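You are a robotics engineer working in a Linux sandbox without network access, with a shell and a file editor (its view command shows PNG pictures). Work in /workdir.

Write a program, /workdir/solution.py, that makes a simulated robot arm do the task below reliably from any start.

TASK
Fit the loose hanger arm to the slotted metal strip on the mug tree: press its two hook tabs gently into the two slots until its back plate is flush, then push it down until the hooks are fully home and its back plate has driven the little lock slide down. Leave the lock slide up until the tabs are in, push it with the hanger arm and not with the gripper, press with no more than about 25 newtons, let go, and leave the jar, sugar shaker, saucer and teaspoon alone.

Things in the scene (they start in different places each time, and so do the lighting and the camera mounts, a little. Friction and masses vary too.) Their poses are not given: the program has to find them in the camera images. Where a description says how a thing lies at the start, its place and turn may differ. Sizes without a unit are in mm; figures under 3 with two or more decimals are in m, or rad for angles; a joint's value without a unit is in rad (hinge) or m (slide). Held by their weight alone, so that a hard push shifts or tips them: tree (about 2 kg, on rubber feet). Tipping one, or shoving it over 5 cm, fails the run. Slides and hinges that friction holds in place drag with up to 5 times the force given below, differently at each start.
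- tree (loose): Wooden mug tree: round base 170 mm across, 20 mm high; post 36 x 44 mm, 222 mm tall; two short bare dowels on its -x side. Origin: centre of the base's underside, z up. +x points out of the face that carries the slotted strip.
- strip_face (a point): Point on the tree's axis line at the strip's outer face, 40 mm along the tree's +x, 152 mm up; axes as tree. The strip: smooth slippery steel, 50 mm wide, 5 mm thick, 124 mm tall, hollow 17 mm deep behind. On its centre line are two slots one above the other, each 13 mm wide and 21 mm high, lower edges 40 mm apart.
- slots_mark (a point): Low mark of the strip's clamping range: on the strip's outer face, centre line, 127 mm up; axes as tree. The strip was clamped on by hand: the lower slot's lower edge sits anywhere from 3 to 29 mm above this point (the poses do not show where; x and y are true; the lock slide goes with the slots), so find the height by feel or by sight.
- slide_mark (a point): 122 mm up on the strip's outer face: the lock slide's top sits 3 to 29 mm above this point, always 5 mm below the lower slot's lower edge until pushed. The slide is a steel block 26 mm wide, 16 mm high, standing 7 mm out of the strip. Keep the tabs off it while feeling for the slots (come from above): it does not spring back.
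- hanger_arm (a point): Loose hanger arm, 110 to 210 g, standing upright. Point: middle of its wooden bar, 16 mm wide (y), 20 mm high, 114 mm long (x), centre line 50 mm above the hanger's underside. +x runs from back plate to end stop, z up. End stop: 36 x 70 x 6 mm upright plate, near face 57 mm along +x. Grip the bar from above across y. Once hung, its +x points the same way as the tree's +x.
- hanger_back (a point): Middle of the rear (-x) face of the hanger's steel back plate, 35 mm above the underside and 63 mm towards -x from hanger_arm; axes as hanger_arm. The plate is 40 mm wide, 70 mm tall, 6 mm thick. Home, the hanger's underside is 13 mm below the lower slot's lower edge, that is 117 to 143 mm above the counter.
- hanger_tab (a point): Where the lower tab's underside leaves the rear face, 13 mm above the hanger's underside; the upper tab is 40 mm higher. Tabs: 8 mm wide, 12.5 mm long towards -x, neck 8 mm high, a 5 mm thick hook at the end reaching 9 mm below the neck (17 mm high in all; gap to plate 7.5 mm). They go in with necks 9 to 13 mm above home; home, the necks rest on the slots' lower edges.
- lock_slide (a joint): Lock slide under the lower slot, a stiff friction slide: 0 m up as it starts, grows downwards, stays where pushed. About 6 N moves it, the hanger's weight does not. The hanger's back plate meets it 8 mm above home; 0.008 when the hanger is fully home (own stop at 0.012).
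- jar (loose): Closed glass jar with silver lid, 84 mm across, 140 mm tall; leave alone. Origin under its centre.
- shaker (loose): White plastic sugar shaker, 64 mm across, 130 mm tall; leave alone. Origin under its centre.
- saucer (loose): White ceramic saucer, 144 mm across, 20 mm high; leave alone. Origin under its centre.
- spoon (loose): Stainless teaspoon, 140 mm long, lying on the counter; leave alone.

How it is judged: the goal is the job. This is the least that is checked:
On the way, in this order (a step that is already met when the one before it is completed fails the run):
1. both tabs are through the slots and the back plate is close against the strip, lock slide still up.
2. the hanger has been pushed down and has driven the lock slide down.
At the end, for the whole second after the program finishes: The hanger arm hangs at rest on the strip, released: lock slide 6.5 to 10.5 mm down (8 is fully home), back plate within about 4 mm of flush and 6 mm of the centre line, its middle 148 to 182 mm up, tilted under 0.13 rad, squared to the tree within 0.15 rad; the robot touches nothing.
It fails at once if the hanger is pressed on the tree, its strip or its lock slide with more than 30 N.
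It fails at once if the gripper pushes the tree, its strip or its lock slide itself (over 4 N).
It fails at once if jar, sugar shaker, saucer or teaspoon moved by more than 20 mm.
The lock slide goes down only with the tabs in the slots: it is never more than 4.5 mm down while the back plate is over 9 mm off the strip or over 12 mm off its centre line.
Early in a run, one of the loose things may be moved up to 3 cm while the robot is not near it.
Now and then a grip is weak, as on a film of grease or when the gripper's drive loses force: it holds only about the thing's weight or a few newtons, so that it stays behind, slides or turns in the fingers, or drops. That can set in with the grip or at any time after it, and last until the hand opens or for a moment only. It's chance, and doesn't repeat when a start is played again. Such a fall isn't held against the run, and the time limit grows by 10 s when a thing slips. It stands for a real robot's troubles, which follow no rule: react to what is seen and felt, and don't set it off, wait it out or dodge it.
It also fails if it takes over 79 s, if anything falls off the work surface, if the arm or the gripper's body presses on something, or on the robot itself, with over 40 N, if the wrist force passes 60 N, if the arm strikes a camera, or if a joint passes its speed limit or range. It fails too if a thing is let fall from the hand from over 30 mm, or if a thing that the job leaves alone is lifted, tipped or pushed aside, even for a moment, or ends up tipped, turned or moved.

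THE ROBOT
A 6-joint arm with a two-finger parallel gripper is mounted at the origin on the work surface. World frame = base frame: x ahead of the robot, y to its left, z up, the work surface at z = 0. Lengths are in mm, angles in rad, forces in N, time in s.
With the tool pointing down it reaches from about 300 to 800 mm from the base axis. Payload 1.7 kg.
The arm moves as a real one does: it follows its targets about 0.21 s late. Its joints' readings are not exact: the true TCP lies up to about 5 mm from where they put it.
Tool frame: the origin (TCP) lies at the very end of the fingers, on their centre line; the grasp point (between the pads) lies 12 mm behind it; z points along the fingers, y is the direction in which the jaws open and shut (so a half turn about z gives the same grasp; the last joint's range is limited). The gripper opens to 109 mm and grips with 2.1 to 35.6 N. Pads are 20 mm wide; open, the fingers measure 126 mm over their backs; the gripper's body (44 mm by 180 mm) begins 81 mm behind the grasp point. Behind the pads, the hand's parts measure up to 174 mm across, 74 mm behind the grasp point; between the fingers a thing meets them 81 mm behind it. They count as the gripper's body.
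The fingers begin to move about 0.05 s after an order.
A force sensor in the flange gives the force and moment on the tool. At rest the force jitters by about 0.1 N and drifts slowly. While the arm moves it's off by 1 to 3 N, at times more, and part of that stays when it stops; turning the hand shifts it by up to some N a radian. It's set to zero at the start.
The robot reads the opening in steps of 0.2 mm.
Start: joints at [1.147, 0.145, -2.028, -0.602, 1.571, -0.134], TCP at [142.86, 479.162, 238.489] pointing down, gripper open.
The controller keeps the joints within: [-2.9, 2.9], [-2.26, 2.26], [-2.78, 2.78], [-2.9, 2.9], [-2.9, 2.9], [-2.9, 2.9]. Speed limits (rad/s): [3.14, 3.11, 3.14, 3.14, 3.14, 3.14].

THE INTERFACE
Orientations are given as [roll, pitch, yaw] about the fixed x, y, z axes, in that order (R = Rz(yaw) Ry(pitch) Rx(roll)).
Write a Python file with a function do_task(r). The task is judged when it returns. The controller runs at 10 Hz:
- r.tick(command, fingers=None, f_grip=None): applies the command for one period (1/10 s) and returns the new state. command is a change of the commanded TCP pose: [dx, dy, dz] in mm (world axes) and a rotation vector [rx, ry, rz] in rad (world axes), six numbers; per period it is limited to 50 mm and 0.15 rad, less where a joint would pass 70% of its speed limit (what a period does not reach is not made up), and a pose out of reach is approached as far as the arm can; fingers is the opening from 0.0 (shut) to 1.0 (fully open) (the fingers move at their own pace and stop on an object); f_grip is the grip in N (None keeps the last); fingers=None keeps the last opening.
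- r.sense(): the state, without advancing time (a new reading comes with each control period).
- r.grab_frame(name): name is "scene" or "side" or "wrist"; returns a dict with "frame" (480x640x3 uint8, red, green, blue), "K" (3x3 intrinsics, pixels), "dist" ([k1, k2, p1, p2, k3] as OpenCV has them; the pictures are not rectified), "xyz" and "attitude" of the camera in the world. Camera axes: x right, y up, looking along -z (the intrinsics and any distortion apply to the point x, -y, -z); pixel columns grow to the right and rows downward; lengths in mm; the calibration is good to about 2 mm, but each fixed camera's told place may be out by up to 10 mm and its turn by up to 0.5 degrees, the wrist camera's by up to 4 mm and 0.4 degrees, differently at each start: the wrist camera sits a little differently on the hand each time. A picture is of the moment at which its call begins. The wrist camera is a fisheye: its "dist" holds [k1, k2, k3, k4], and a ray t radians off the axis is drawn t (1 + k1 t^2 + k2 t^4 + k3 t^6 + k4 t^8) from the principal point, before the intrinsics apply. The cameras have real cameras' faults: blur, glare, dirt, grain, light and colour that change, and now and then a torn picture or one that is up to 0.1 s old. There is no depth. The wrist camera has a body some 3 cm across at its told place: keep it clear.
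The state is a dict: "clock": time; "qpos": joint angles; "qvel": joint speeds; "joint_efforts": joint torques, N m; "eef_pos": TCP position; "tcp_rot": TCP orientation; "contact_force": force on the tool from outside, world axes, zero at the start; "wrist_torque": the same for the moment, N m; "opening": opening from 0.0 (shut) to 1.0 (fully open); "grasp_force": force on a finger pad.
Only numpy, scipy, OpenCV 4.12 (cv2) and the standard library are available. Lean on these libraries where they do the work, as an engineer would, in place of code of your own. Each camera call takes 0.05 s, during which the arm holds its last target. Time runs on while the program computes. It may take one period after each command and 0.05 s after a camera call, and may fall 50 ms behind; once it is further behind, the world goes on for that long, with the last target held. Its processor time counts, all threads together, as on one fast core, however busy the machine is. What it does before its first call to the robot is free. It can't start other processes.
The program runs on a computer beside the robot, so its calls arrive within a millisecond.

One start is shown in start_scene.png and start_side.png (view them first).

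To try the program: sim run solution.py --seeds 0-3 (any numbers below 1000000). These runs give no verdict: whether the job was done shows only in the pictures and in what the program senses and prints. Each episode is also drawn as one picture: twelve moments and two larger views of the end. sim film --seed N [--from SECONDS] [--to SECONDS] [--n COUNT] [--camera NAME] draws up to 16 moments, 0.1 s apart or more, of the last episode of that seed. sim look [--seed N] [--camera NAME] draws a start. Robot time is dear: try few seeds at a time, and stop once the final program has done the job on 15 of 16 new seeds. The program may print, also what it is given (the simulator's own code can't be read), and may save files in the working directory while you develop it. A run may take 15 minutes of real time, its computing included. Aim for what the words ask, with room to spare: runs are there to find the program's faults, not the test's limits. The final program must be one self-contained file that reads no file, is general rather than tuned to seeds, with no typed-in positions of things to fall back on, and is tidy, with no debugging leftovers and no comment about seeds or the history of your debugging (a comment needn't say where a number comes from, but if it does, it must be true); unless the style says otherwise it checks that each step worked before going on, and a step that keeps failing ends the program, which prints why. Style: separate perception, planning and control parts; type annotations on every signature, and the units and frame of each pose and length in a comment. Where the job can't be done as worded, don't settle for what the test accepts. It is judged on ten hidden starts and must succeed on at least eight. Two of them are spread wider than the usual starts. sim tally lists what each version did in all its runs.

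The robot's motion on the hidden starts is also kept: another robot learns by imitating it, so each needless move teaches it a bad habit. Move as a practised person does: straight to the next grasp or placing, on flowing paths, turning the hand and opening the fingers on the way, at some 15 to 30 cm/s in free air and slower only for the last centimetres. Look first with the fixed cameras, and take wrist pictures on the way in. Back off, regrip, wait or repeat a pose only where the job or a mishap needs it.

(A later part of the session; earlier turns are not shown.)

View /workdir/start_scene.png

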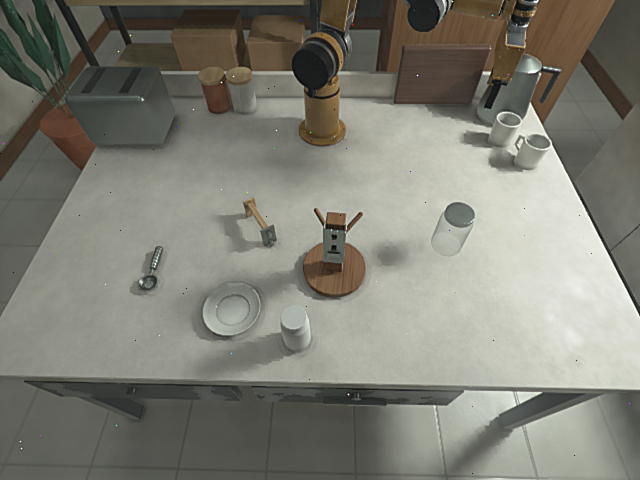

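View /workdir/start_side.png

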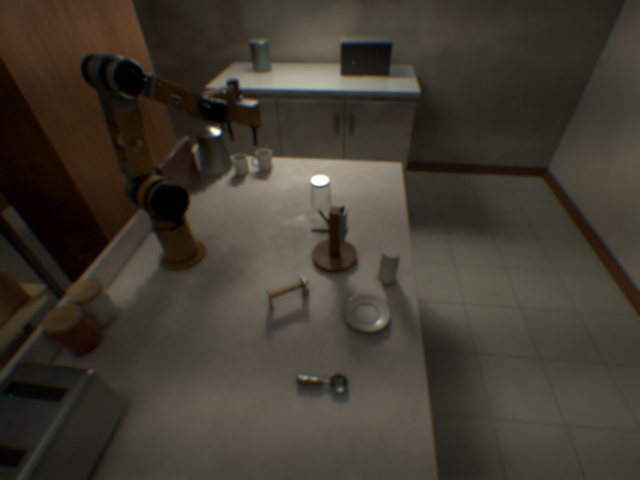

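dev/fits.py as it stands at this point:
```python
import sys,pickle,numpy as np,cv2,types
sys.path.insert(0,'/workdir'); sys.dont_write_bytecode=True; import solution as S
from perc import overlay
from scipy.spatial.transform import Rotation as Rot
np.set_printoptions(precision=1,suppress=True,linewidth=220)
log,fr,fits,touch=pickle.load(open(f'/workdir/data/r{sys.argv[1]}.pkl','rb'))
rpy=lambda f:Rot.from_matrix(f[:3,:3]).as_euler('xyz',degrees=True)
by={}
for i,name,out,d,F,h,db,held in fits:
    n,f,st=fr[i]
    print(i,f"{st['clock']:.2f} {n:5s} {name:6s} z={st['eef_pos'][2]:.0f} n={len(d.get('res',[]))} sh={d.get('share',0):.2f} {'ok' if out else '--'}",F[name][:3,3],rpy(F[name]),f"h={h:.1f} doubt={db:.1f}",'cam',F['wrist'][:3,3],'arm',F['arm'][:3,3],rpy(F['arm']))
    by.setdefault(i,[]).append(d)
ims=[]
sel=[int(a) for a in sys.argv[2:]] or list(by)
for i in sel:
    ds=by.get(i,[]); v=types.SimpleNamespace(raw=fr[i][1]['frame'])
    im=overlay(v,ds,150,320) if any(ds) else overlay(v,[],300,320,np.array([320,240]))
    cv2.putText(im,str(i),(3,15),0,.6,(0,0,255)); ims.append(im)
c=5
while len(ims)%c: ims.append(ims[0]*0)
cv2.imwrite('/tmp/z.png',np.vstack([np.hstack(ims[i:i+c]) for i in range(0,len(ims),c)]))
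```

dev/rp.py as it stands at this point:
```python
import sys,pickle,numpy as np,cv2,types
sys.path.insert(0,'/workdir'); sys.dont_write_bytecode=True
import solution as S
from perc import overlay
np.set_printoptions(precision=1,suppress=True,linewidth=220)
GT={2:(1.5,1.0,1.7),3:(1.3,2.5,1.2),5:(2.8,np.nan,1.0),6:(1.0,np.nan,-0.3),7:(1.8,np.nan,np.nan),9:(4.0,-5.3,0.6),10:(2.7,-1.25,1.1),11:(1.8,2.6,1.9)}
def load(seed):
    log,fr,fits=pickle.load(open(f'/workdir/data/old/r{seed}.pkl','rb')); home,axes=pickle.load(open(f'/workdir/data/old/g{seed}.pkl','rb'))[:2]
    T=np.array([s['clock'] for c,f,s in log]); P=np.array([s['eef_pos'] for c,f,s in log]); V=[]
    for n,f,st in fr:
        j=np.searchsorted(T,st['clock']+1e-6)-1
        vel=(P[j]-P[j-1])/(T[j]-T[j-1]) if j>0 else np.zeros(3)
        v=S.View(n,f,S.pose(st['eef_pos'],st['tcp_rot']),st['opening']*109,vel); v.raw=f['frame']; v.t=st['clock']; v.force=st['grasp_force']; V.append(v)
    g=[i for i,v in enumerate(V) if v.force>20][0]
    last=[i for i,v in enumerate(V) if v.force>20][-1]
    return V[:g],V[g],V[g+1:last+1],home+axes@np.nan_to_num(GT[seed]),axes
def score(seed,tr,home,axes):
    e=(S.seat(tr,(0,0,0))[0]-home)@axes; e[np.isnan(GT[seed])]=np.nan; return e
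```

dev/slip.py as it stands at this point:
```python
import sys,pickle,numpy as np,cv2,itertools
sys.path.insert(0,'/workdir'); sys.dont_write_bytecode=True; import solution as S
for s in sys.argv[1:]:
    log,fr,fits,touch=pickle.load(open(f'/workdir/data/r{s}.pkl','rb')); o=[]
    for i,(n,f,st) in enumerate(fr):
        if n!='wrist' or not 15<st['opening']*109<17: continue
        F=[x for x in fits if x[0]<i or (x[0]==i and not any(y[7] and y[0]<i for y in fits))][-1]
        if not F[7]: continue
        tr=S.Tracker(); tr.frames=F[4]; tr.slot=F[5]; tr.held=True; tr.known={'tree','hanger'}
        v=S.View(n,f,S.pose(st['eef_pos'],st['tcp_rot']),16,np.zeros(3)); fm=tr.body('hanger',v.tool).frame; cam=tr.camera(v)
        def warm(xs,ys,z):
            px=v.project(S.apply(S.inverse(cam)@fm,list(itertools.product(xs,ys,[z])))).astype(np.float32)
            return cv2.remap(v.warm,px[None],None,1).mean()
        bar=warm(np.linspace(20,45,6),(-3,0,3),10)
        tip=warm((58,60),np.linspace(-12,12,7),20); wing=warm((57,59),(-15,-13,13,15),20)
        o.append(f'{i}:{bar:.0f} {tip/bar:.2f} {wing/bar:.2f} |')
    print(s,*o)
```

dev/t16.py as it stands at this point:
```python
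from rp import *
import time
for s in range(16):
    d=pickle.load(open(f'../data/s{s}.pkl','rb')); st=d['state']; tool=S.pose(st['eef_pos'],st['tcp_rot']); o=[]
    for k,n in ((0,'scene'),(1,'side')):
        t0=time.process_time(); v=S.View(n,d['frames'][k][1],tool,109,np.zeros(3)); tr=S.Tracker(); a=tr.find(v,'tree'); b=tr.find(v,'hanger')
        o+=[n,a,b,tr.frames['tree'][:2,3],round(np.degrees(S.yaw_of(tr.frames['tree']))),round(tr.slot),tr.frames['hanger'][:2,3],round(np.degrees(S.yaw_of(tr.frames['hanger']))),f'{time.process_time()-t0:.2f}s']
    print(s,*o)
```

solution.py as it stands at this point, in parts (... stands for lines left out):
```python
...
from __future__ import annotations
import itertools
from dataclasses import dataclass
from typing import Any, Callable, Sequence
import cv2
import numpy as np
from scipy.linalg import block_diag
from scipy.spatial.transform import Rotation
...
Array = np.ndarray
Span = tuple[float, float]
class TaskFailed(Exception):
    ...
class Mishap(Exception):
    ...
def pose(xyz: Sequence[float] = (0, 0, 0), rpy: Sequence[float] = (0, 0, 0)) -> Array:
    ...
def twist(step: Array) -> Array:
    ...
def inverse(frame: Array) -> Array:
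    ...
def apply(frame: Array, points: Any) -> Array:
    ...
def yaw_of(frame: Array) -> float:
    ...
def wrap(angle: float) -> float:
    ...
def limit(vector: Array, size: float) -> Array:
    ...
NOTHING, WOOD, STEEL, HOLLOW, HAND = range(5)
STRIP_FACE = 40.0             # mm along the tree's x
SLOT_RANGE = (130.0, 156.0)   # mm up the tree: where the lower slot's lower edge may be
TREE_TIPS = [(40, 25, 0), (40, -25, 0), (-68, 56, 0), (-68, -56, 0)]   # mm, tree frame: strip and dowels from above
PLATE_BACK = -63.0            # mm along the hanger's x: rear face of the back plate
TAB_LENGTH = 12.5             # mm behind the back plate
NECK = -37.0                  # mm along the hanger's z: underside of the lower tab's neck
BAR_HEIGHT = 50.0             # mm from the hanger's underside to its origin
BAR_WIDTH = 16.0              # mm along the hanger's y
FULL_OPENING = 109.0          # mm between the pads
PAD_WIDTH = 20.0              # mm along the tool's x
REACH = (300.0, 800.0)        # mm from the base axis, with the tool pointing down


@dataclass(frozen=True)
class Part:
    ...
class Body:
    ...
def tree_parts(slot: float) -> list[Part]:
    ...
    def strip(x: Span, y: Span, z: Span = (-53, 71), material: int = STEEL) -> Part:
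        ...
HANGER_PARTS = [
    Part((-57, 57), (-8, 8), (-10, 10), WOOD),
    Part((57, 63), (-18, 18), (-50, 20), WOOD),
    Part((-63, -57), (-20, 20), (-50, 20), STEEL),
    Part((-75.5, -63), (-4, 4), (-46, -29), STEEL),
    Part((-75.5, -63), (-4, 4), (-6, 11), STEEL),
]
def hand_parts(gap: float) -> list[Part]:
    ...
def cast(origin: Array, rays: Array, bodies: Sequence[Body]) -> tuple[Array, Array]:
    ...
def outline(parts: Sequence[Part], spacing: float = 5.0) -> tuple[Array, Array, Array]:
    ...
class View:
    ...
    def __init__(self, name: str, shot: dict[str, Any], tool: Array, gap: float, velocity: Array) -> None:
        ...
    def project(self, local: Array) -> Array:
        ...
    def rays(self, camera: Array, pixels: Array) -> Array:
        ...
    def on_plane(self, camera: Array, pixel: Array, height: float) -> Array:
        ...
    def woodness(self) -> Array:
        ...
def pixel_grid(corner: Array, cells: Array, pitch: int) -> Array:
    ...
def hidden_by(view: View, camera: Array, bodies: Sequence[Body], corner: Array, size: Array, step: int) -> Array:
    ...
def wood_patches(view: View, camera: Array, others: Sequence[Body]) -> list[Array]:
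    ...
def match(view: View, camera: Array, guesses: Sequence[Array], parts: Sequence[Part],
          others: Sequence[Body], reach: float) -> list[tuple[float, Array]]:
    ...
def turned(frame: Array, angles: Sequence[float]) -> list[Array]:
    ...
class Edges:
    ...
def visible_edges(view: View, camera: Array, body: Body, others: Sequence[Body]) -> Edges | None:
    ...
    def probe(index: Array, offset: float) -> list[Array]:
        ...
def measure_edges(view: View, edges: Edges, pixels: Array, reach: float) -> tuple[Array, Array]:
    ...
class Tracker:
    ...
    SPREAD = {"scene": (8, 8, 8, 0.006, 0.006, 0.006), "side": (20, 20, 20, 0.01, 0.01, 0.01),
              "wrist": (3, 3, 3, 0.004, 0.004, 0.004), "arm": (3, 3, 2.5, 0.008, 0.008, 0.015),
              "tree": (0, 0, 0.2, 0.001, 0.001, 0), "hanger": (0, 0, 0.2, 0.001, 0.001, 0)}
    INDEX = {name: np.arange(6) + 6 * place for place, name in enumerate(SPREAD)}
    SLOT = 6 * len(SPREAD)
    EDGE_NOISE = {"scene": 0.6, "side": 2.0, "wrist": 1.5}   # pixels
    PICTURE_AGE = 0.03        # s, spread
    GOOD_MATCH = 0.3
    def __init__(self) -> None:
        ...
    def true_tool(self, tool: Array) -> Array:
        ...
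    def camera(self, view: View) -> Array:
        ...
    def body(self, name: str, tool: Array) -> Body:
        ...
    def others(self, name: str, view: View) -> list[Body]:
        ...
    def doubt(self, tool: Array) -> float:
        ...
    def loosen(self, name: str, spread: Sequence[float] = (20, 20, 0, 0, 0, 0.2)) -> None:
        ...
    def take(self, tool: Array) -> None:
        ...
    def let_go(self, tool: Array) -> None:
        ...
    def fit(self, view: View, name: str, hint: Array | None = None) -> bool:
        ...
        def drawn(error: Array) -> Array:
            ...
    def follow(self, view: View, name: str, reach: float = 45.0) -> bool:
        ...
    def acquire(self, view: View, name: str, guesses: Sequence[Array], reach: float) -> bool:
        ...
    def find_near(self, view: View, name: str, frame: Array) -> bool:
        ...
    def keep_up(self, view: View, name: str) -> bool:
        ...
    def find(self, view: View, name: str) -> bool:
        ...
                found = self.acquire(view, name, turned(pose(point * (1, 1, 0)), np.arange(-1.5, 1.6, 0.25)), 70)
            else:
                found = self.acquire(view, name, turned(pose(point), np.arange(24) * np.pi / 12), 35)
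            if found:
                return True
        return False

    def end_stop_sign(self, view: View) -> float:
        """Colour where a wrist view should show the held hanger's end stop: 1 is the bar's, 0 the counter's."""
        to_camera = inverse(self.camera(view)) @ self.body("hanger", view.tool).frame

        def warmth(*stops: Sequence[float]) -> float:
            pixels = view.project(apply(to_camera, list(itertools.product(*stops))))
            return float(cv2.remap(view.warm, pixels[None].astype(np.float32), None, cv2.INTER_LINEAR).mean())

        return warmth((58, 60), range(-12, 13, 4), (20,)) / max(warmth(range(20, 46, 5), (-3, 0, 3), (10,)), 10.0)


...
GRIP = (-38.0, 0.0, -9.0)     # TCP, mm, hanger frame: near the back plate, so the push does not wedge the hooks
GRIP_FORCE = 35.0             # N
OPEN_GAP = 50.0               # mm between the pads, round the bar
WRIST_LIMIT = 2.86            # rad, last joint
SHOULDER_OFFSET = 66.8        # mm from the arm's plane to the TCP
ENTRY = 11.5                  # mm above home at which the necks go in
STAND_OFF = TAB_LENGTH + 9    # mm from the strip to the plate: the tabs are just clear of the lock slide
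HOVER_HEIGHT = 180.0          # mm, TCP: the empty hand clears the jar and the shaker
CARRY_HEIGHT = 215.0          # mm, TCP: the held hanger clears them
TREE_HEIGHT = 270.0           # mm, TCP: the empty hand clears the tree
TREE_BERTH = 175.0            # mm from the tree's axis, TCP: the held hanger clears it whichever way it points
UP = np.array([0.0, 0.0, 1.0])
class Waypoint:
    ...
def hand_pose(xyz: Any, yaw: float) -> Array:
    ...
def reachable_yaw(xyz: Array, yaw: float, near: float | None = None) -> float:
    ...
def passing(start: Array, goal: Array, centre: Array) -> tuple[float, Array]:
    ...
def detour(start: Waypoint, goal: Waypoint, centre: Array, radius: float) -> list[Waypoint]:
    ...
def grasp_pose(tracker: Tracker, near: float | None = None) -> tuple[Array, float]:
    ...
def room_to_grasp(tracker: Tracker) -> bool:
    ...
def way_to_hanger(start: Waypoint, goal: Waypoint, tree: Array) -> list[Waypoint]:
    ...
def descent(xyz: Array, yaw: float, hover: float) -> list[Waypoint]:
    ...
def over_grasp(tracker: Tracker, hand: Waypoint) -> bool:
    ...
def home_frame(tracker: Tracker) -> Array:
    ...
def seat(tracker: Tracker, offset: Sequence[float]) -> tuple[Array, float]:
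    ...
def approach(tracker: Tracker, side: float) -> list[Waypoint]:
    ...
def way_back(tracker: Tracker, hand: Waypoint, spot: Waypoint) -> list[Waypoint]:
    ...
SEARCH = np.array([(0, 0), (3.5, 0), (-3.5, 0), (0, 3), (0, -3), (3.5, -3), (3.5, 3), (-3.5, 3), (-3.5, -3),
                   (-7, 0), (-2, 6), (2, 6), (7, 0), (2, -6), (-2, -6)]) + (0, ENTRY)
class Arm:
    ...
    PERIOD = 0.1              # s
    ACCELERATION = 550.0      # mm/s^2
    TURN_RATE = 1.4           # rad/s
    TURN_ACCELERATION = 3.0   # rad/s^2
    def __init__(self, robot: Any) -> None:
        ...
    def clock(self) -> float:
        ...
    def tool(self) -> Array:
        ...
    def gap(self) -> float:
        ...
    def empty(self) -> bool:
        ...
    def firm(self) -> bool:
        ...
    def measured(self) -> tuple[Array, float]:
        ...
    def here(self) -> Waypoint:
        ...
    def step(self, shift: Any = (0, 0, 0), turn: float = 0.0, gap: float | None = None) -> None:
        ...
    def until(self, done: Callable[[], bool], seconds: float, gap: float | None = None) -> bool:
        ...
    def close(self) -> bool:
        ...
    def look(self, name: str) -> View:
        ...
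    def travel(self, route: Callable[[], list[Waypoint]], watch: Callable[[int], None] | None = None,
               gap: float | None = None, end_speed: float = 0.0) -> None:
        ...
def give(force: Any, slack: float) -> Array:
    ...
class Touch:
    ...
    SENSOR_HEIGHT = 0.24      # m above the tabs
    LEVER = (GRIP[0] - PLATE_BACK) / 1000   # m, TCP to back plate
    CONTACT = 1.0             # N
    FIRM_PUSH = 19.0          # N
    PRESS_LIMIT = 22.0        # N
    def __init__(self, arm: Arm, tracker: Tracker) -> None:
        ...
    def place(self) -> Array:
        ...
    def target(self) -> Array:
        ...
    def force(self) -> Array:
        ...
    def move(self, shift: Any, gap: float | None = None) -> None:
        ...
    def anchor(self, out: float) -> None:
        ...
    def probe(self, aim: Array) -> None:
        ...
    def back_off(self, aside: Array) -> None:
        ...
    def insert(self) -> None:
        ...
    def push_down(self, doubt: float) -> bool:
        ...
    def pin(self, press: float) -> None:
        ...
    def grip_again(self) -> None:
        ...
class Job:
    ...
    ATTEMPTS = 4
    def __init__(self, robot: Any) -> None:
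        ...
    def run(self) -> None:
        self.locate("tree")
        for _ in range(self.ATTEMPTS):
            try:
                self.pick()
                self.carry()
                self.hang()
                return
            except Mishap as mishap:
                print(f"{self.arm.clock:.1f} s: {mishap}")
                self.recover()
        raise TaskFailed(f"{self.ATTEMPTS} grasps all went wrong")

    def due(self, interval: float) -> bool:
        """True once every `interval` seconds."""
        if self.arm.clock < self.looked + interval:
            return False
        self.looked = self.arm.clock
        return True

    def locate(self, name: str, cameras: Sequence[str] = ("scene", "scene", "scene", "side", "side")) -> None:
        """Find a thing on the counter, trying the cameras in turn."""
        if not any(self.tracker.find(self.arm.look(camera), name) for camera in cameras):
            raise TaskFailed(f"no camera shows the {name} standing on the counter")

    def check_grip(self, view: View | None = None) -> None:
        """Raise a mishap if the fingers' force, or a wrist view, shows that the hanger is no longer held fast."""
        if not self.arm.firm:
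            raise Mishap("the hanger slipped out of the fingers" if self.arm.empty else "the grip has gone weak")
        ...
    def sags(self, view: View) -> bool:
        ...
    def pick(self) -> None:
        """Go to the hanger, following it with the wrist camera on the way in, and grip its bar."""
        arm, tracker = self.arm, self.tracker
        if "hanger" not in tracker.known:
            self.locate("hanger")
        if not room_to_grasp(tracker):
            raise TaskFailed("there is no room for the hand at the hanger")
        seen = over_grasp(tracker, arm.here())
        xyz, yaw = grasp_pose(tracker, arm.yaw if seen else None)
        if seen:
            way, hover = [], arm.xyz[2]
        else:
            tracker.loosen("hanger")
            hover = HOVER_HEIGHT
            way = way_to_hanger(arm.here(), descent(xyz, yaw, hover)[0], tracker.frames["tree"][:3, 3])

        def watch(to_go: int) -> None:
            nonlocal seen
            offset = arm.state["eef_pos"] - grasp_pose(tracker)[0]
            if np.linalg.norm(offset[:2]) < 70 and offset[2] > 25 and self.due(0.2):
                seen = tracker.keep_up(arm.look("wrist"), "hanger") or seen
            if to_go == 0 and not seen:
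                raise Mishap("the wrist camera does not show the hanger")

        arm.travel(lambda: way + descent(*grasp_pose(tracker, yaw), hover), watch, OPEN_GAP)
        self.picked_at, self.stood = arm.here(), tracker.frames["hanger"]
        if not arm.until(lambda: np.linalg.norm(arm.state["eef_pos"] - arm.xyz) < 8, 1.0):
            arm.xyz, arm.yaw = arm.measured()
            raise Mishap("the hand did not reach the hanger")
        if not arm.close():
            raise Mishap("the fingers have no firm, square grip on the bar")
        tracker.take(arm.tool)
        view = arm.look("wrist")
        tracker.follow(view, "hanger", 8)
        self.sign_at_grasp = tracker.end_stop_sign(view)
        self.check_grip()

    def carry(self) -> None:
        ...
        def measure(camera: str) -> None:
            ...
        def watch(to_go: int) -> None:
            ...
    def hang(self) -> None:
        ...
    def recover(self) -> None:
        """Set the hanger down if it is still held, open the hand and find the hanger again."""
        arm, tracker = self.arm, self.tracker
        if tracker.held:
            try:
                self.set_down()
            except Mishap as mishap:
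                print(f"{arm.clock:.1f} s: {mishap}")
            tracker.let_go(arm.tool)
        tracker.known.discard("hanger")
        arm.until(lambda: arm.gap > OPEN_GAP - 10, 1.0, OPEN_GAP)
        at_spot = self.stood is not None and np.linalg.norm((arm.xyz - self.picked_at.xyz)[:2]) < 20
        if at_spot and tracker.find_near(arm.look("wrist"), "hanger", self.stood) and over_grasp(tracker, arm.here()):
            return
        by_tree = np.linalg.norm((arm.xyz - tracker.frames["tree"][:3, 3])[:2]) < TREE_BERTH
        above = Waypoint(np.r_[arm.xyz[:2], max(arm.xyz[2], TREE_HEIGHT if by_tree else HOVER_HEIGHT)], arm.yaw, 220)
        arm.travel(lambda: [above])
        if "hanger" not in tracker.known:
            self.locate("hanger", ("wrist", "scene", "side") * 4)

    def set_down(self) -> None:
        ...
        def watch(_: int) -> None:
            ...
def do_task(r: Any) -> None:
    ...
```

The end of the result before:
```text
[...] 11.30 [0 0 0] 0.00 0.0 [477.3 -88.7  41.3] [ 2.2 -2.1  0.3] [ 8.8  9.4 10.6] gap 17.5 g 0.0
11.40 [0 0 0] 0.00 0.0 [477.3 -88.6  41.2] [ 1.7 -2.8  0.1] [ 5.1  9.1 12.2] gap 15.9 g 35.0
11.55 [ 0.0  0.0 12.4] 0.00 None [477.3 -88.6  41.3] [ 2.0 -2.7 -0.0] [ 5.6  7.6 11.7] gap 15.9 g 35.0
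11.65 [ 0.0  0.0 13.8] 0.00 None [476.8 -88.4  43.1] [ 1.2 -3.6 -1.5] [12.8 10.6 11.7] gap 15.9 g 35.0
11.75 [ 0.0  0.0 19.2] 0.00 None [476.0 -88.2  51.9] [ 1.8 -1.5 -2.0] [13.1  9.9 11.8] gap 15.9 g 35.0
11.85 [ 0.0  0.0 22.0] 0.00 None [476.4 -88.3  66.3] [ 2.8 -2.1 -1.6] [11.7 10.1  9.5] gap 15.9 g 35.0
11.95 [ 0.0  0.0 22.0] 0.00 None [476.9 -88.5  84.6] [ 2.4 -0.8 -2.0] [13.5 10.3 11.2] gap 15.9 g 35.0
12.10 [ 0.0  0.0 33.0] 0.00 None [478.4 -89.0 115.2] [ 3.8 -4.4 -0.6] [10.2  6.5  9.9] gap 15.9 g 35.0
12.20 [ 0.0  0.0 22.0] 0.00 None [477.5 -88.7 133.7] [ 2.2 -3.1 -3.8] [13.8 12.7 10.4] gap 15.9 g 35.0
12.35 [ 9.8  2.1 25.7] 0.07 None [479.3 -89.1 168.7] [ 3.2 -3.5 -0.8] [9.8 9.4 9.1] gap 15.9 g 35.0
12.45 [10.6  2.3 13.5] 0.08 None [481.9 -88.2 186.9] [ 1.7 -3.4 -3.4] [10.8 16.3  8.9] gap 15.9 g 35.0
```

```bash
cd /workdir/dev; python3 fits.py 18 | sed -n 9,22p | cut -c1-130; cat > lie.py <<'E'
from rp import *
def test(tag,v,tr):
    cam=tr.camera(v); oth=tr.others('hanger',v); o=[]
    for p in S.wood_patches(v,cam,oth)[:3]:
        r=[]
        for z,roll in ((50,0),(19,np.pi/2),(19,-np.pi/2),(20,np.pi)):
            q=cam[:3,3]+(p-cam[:3,3])*(z-cam[2,3])/(p[2]-cam[2,3])
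            m=S.match(v,cam,S.turned(S.pose(q,(roll,0,0)),np.arange(24)*np.pi/12),S.HANGER_PARTS,oth,35)[0]
            m=S.match(v,cam,S.turned(m[1],np.linspace(-.14,.14,5)),S.HANGER_PARTS,oth,6)[0]; r.append(round(m[0],2))
        o+=[p[:2].round(),r]
    print(tag,v.name,*o)
for s in (18,25):
    log,fr,fits,touch=pickle.load(open(f'/workdir/data/r{s}.pkl','rb'))
    for i,(n,f,st) in enumerate(fr):
        if st['clock']>(5.8 if s==18 else 7.1) and st['eef_pos'][2]>100:
            F=[x for x in fits if x[0]<=i][-1]; tr=S.Tracker(); tr.frames=F[4]; tr.slot=F[5]; tr.known={'tree'}
            test(f"{s}:{i} {st['clock']:.1f} z{st['eef_pos'][2]:.0f}",S.View(n,f,S.pose(st['eef_pos'],st['tcp_rot']),st['opening']*109,np.zeros(3)),tr)
for s in range(0,16,2):
    d=pickle.load(open(f'../data/s{s}.pkl','rb')); st=d['state']; tool=S.pose(st['eef_pos'],st['tcp_rot'])
    v=S.View('scene',d['frames'][0][1],tool,109,np.zeros(3)); tr=S.Tracker(); tr.find(v,'tree'); test(s,v,tr)
for s in (0,17,53,28):
    log,fr,fits,touch=pickle.load(open(f'/workdir/data/r{s}.pkl','rb'))
    for i in (2,4):
        n,f,st=fr[i]; F=[x for x in fits if x[0]<=i][-1]; tr=S.Tracker(); tr.frames=F[4]; tr.slot=F[5]; tr.known={'tree'}
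        test(f"up {s}:{i} z{st['eef_pos'][2]:.0f}",S.View(n,f,S.pose(st['eef_pos'],st['tcp_rot']),st['opening']*109,np.zeros(3)),tr)
E
python3 lie.py
```

```text
9 4.32 scene tree   z=133 n=155 sh=0.97 ok [ 626.1 -196.3   -0. ] [  0.    0.  -22.3] h=133.6 doubt=14.1 cam [-0.4 -0.3 -0.3] arm 
12 6.17 wrist hanger z=236 n=65 sh=0.82 ok [ 531.3 -344.9   50. ] [-0.  -0.  36.1] h=133.6 doubt=21.9 cam [-0.4 -0.3 -0.4] arm [-0
13 8.22 wrist hanger z=257 n=64 sh=0.00 -- [ 531.3 -344.9   50. ] [-0.  -0.  36.1] h=133.6 doubt=35.7 cam [-0.4 -0.3 -0.4] arm [-0
14 8.47 wrist hanger z=228 n=89 sh=0.00 -- [ 531.3 -344.9   50. ] [-0.  -0.  36.1] h=133.6 doubt=35.7 cam [-0.4 -0.3 -0.4] arm [-0
15 8.72 wrist hanger z=185 n=62 sh=0.00 -- [ 531.3 -344.9   50. ] [-0.  -0.  36.1] h=133.6 doubt=35.7 cam [-0.4 -0.3 -0.4] arm [-0
16 8.97 wrist hanger z=141 n=64 sh=0.00 -- [ 531.3 -344.9   50. ] [-0.  -0.  36.1] h=133.6 doubt=35.7 cam [-0.4 -0.3 -0.4] arm [-0
17 9.22 wrist hanger z=102 n=77 sh=0.00 -- [ 531.3 -344.9   50. ] [-0.  -0.  36.1] h=133.6 doubt=35.7 cam [-0.4 -0.3 -0.4] arm [-0
19 10.23 scene hanger z=177 n=89 sh=0.70 ok [682.3 164.8  50. ] [  0.    0.  -46.2] h=133.6 doubt=9.6 cam [-0.4 -0.3 -0.4] arm [0.
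20 12.63 wrist hanger z=198 n=66 sh=0.02 -- [682.3 164.8  50. ] [  0.    0.  -46.2] h=133.6 doubt=29.9 cam [-0.4 -0.3 -0.4] arm [0
21 12.88 wrist hanger z=178 n=90 sh=0.72 ok [662.2 169.7  50. ] [  0.    0.  -46.1] h=133.6 doubt=19.0 cam [-0.4 -0.5 -0.4] arm [ 
22 13.13 wrist hanger z=142 n=66 sh=0.67 ok [662.2 170.6  50. ] [  0.    0.  -46.2] h=133.6 doubt=18.8 cam [-0.5 -0.5 -0.4] arm [ 
23 13.38 wrist hanger z=105 n=63 sh=0.67 ok [661.9 170.7  50. ] [  0.    0.  -46.1] h=133.6 doubt=18.8 cam [-0.5 -0.5 -0.4] arm [ 
24 13.63 wrist hanger z=79 n=60 sh=0.65 ok [661.6 170.8  50. ] [  0.    0.  -46.1] h=133.6 doubt=18.8 cam [-0.5 -0.5 -0.4] arm [ 1
25 14.98 wrist hanger z=42 n=60 sh=0.48 -- [658.7 170.9  50. ] [  0.    0.  -46.1] h=133.6 doubt=33.9 cam [-0.5 -0.5 -0.4] arm [ 1
18:12 6.2 z236 wrist [ 528. -345.] [0.52, 0.51, 0.54, 0.53] [686. 137.] [0.25, 0.25, 0.31, 0.25] [ 560. -244.] [0.31, 0.31, 0.44, 0.4]
18:13 8.2 z257 wrist [704. 462.] [0.25, 0.03, 0.03, 0.22] [847. -11.] [0.34, 0.34, 0.33, 0.33] [663.  75.] [0.37, 0.38, 0.34, 0.36]
18:14 8.5 z228 wrist [410. 673.] [0.51, 0.49, 0.55, 0.34] [602. -78.] [0.2, 0.21, 0.24, 0.26]
18:15 8.7 z185 wrist [412. 590.] [0.26, 0.23, 0.25, 0.17] [579. 576.] [0.05, 0.14, 0.02, 0.48] [606. -55.] [0.25, 0.24, 0.25, 0.28]
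18:16 9.0 z141 wrist [767. 243.] [0.21, 0.24, 0.31, 0.25] [463. 447.] [0.28, 0.34, 0.3, 0.33] [610. -26.] [0.41, 0.39, 0.37, 0.34]
18:17 9.2 z102 wrist [524. 313.] [0.27, 0.32, 0.37, 0.45] [ 555. -120.] [0.42, 0.49, 0.47, 0.5] [615.  15.] [0.35, 0.32, 0.31, 0.26]
18:18 10.1 z166 wrist [782. 296.] [0.15, 0.18, 0.24, 0.38] [417. 541.] [0.26, 0.27, 0.23, 0.3] [610. -42.] [0.25, 0.26, 0.25, 0.28]
18:19 10.2 z177 scene [690. 147.] [0.7, 0.69, 0.84, 0.77] [ 522. -173.] [0.25, 0.26, 0.25, 0.29]
18:20 12.6 z198 wrist [ 547. -252.] [0.4, 0.43, 0.45, 0.41] [ 517. -350.] [0.47, 0.43, 0.47, 0.43] [687. 140.] [0.24, 0.21, 0.28, 0.27]
18:21 12.9 z178 wrist [680. 150.] [0.41, 0.42, 0.42, 0.46] [ 537. -280.] [0.41, 0.4, 0.43, 0.38] [ 514. -375.] [0.37, 0.41, 0.32, 0.39]
18:22 13.1 z142 wrist [679. 147.] [0.49, 0.52, 0.46, 0.54] [ 521. -323.] [0.38, 0.35, 0.37, 0.37]
18:23 13.4 z105 wrist [677. 148.] [0.56, 0.58, 0.54, 0.61] [848.  36.] [0.21, 0.22, 0.22, 0.2]
18:26 16.0 z169 wrist [676. 156.] [0.47, 0.47, 0.5, 0.5] [ 539. -303.] [0.46, 0.4, 0.36, 0.39]
18:27 16.2 z178 wrist [676. 155.] [0.45, 0.48, 0.51, 0.51] [ 542. -295.] [0.44, 0.39, 0.42, 0.38] [ 538. -379.] [0.43, 0.41, 0.43, 0.34]
18:28 16.5 z167 wrist [676. 155.] [0.47, 0.5, 0.53, 0.52] [ 539. -305.] [0.44, 0.39, 0.35, 0.38]
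18:29 16.7 z125 wrist [ 840. -128.] [0.26, 0.24, 0.24, 0.29] [675. 150.] [0.55, 0.58, 0.61, 0.61] [ 530. -358.] [0.33, 0.29, 0.3, 0.3]
18:33 19.5 z169 wrist [676. 150.] [0.47, 0.48, 0.51, 0.5] [ 539. -306.] [0.46, 0.41, 0.36, 0.41]
18:34 19.6 z176 wrist [675. 155.] [0.46, 0.48, 0.51, 0.51] [ 542. -299.] [0.45, 0.41, 0.43, 0.41]
18:35 19.7 z178 scene [689. 147.] [0.7, 0.7, 0.84, 0.77] [ 518. -171.] [0.26, 0.26, 0.25, 0.29]
18:36 19.7 z178 side [667. 126.] [0.56, 0.57, 0.67, 0.59] [346. 588.] [0.35, 0.39, 0.38, 0.39]
25:12 7.5 z229 wrist [714. -46.] [0.56, 0.58, 0.57, 0.58] [ 205. -711.] [0.63, 0.62, 0.65, 0.6]
25:13 8.6 z213 wrist [720. -46.] [0.56, 0.53, 0.5, 0.58]
25:14 8.8 z208 wrist [719. -46.] [0.51, 0.54, 0.49, 0.54] [ 201. -681.] [0.29, 0.26, 0.39, 0.01]
25:15 9.1 z198 wrist [715. -44.] [0.51, 0.54, 0.51, 0.53] [385. 144.] [0.25, 0.29, 0.31, 0.32]
25:16 9.3 z167 wrist [711. -47.] [0.53, 0.57, 0.53, 0.54] [372. 150.] [0.28, 0.31, 0.34, 0.34] [297. 663.] [0.43, 0.45, 0.45, 0.44]
25:17 9.6 z124 wrist [710. -47.] [0.53, 0.56, 0.52, 0.53] [341. 164.] [0.45, 0.48, 0.46, 0.48] [483. 643.] [0.48, 0.56, 0.62, 0.57]
25:21 12.3 z173 wrist [713. -42.] [0.56, 0.61, 0.54, 0.54] [456. 653.] [0.48, 0.54, 0.49, 0.48] [365. 118.] [0.38, 0.41, 0.39, 0.44]
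25:22 13.2 z181 wrist [716. -47.] [0.54, 0.57, 0.53, 0.58] [ 259. -587.] [0.37, 0.37, 0.33, 0.36] [365. 142.] [0.32, 0.33, 0.35, 0.34]
25:23 13.6 z181 wrist [720. -45.] [0.56, 0.55, 0.53, 0.6] [ 232. -694.] [0.33, 0.35, 0.33, 0.24]
25:24 13.8 z181 wrist [721. -46.] [0.54, 0.56, 0.53, 0.6]
25:25 14.1 z181 wrist [720. -47.] [0.55, 0.56, 0.53, 0.58] [ 226. -700.] [0.64, 0.65, 0.67, 0.67]
25:26 14.3 z178 wrist [718. -47.] [0.53, 0.52, 0.53, 0.57] [ 225. -692.] [0.65, 0.65, 0.68, 0.61]
25:27 14.6 z161 wrist [718. -45.] [0.53, 0.55, 0.55, 0.54] [ 231. -687.] [0.66, 0.65, 0.65, 0.64]
25:28 14.8 z133 wrist [819. -85.] [0.22, 0.16, 0.2, 0.16] [716. -44.] [0.53, 0.53, 0.52, 0.55]
25:29 15.1 z110 wrist [802. 236.] [0.44, 0.29, 0.25, 0.55] [714. -44.] [0.52, 0.57, 0.49, 0.57] [299. 559.] [0.51, 0.62, 0.62, 0.45]
0 scene [ 534. -187.] [0.78, 0.63, 0.63, 0.61] [382. 141.] [0.26, 0.28, 0.26, 0.31]
2 scene [ 634. -114.] [0.84, 0.78, 0.81, 0.83] [385. 177.] [0.28, 0.31, 0.29, 0.33]
4 scene [607. -80.] [0.86, 0.55, 0.54, 0.77] [312. 345.] [0.28, 0.29, 0.27, 0.33]
6 scene [ 529. -173.] [0.78, 0.72, 0.71, 0.75] [329. 102.] [0.28, 0.28, 0.3, 0.33] [333. 212.] [0.26, 0.26, 0.3, 0.31]
8 scene [ 546. -294.] [0.81, 0.79, 0.77, 0.78] [344. 207.] [0.24, 0.24, 0.27, 0.28]
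10 scene [ 531. -151.] [0.87, 0.58, 0.58, 0.78] [303. 147.] [0.28, 0.31, 0.28, 0.33]
12 scene [577. 232.] [0.59, 0.56, 0.55, 0.59] [ 472. -260.] [0.26, 0.28, 0.27, 0.3]
14 scene [615. 278.] [0.82, 0.64, 0.62, 0.74] [ 474. -307.] [0.25, 0.31, 0.27, 0.31] [ 443. -204.] [0.26, 0.3, 0.3, 0.31]
up 0:2 z206 wrist [ 548. -167.] [0.52, 0.57, 0.56, 0.49] [411. 130.] [0.26, 0.29, 0.3, 0.31] [285. 575.] [0.24, 0.25, 0.24, 0.19]
up 0:4 z143 wrist [ 550. -176.] [0.53, 0.61, 0.57, 0.54] [381. 191.] [0.28, 0.3, 0.31, 0.32] [498. -41.] [0.26, 0.28, 0.24, 0.29]
up 17:2 z185 wrist [769. -11.] [0.21, 0.28, 0.3, 0.21] [ 530. -133.] [0.7, 0.63, 0.64, 0.61] [619. 315.] [0.36, 0.42, 0.34, 0.39]
up 17:4 z143 wrist [ 527. -129.] [0.69, 0.67, 0.61, 0.61] [ 487. -681.] [0.53, 0.58, 0.57, 0.55] [ 604. -317.] [0.13, 0.15, 0.15, 0.15]
up 53:2 z189 wrist [416. 709.] [0.38, 0.43, 0.42, 0.41] [512. 228.] [0.69, 0.55, 0.63, 0.65] [203. 566.] [0.21, 0.26, 0.26, 0.25]
up 53:4 z143 wrist [426. 688.] [0.43, 0.5, 0.51, 0.48] [515. 229.] [0.72, 0.61, 0.61, 0.71] [ 262. -411.] [0.49, 0.45, 0.47, 0.42]
up 28:2 z217 wrist [594. -61.] [0.59, 0.55, 0.55, 0.57] [ 221. -659.] [0.54, 0.54, 0.53, 0.47]
up 28:4 z145 wrist [593. -61.] [0.64, 0.56, 0.56, 0.65]
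```

```bash
cd /workdir; python3 - <<'E'
s=open('solution.py').read()
def rep(a,b):
    global s
    assert s.count(a)==1,(s.count(a),a)
    s=s.replace(a,b)
rep('''    def end_stop_sign(self''','''    def toppled(self, view: View) -> bool:
        """Whether the hanger, found as if standing, fits a view clearly better lying on its side."""
        camera, others, frame = self.camera(view), self.others("hanger", view), self.frames["hanger"]
        centre = view.on_plane(camera, view.project(apply(inverse(camera), frame[:3, 3])), LYING_HEIGHT)
        lying = [pose(centre, (roll, 0, yaw_of(frame) + flip + turn))
                 for roll, flip, turn in itertools.product((-np.pi / 2, np.pi / 2), (0, np.pi), (-0.1, 0, 0.1))]
        upright, fallen = (match(view, camera, each, HANGER_PARTS, others, 20)[0][0] for each in ([frame], lying))
        return fallen > upright + 0.08

    def end_stop_sign(self''')
rep("BAR_WIDTH = 16.0 ","LYING_HEIGHT = 19.0           # mm from its side to its origin\nBAR_WIDTH = 16.0 ")
rep('''        if "hanger" not in tracker.known:
            self.locate("hanger", ("wrist", "scene", "side") * 4)
''','''        if "hanger" not in tracker.known:
            self.locate("hanger")
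        if all(tracker.toppled(arm.look("scene")) for _ in range(2)):
            raise TaskFailed("the hanger has fallen on its side, and this program cannot stand it up")
''')
rep('''    def locate(self, name: str, cameras: Sequence[str] = ("scene", "scene", "scene", "side", "side")) -> None:
        """Find a thing on the counter, trying the cameras in turn."""
        if not any(self.tracker.find(self.arm.look(camera), name) for camera in cameras):
''','''    def locate(self, name: str) -> None:
        """Find a thing on the counter with the fixed cameras, the sharper one first."""
        if not any(self.tracker.find(self.arm.look(camera), name) for camera in 4 * ["scene"] + 3 * ["side"]):
''')
rep('''        if "hanger" not in tracker.known:
            self.locate("hanger")
        if not room_to_grasp''','''        if not room_to_grasp''')
rep('''        self.locate("tree")
''','''        self.locate("tree")
        self.locate("hanger")
''')
open('solution.py','w').write(s)
E
cd dev; cat > lie2.py <<'E'
from rp import *
ma=S.match; sc=[]
def m2(*a):
    o=ma(*a); sc.append(round(o[0][0],2)); return o
S.match=m2
def test(tag,v):
    tr=S.Tracker(); a=tr.find(v,'tree'); b=tr.find(v,'hanger'); print(tag,a,b,b and tr.toppled(v),sc[-2:])
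for s in (18,25):
    log,fr,fits,touch=pickle.load(open(f'/workdir/data/r{s}.pkl','rb'))
    for i,(n,f,st) in enumerate(fr):
        if n=='scene' and st['clock']>7.1: test(f'lying {s}:{i}',S.View(n,f,S.pose(st['eef_pos'],st['tcp_rot']),st['opening']*109,np.zeros(3)))
for s in range(16):
    d=pickle.load(open(f'../data/s{s}.pkl','rb')); st=d['state']
    test(s,S.View('scene',d['frames'][0][1],S.pose(st['eef_pos'],st['tcp_rot']),109,np.zeros(3)))
E
python3 lie2.py
```

```text
lying 18:19 True True True [0.71, 0.84]
lying 18:35 True True True [0.71, 0.85]
lying 25:34 True True False [0.6, 0.58]
0 True True False [0.78, 0.64]
1 True True False [0.85, 0.61]
2 True True False [0.87, 0.8]
3 True True False [0.84, 0.64]
4 True True False [0.9, 0.56]
5 True True False [0.83, 0.63]
6 True True False [0.8, 0.72]
7 True True False [0.89, 0.62]
8 True True False [0.82, 0.79]
9 True True False [0.87, 0.63]
10 True True False [0.91, 0.59]
11 True True False [0.9, 0.63]
12 True True False [0.59, 0.55]
13 True True False [0.87, 0.56]
14 True True False [0.82, 0.64]
15 True True False [0.83, 0.6]
```

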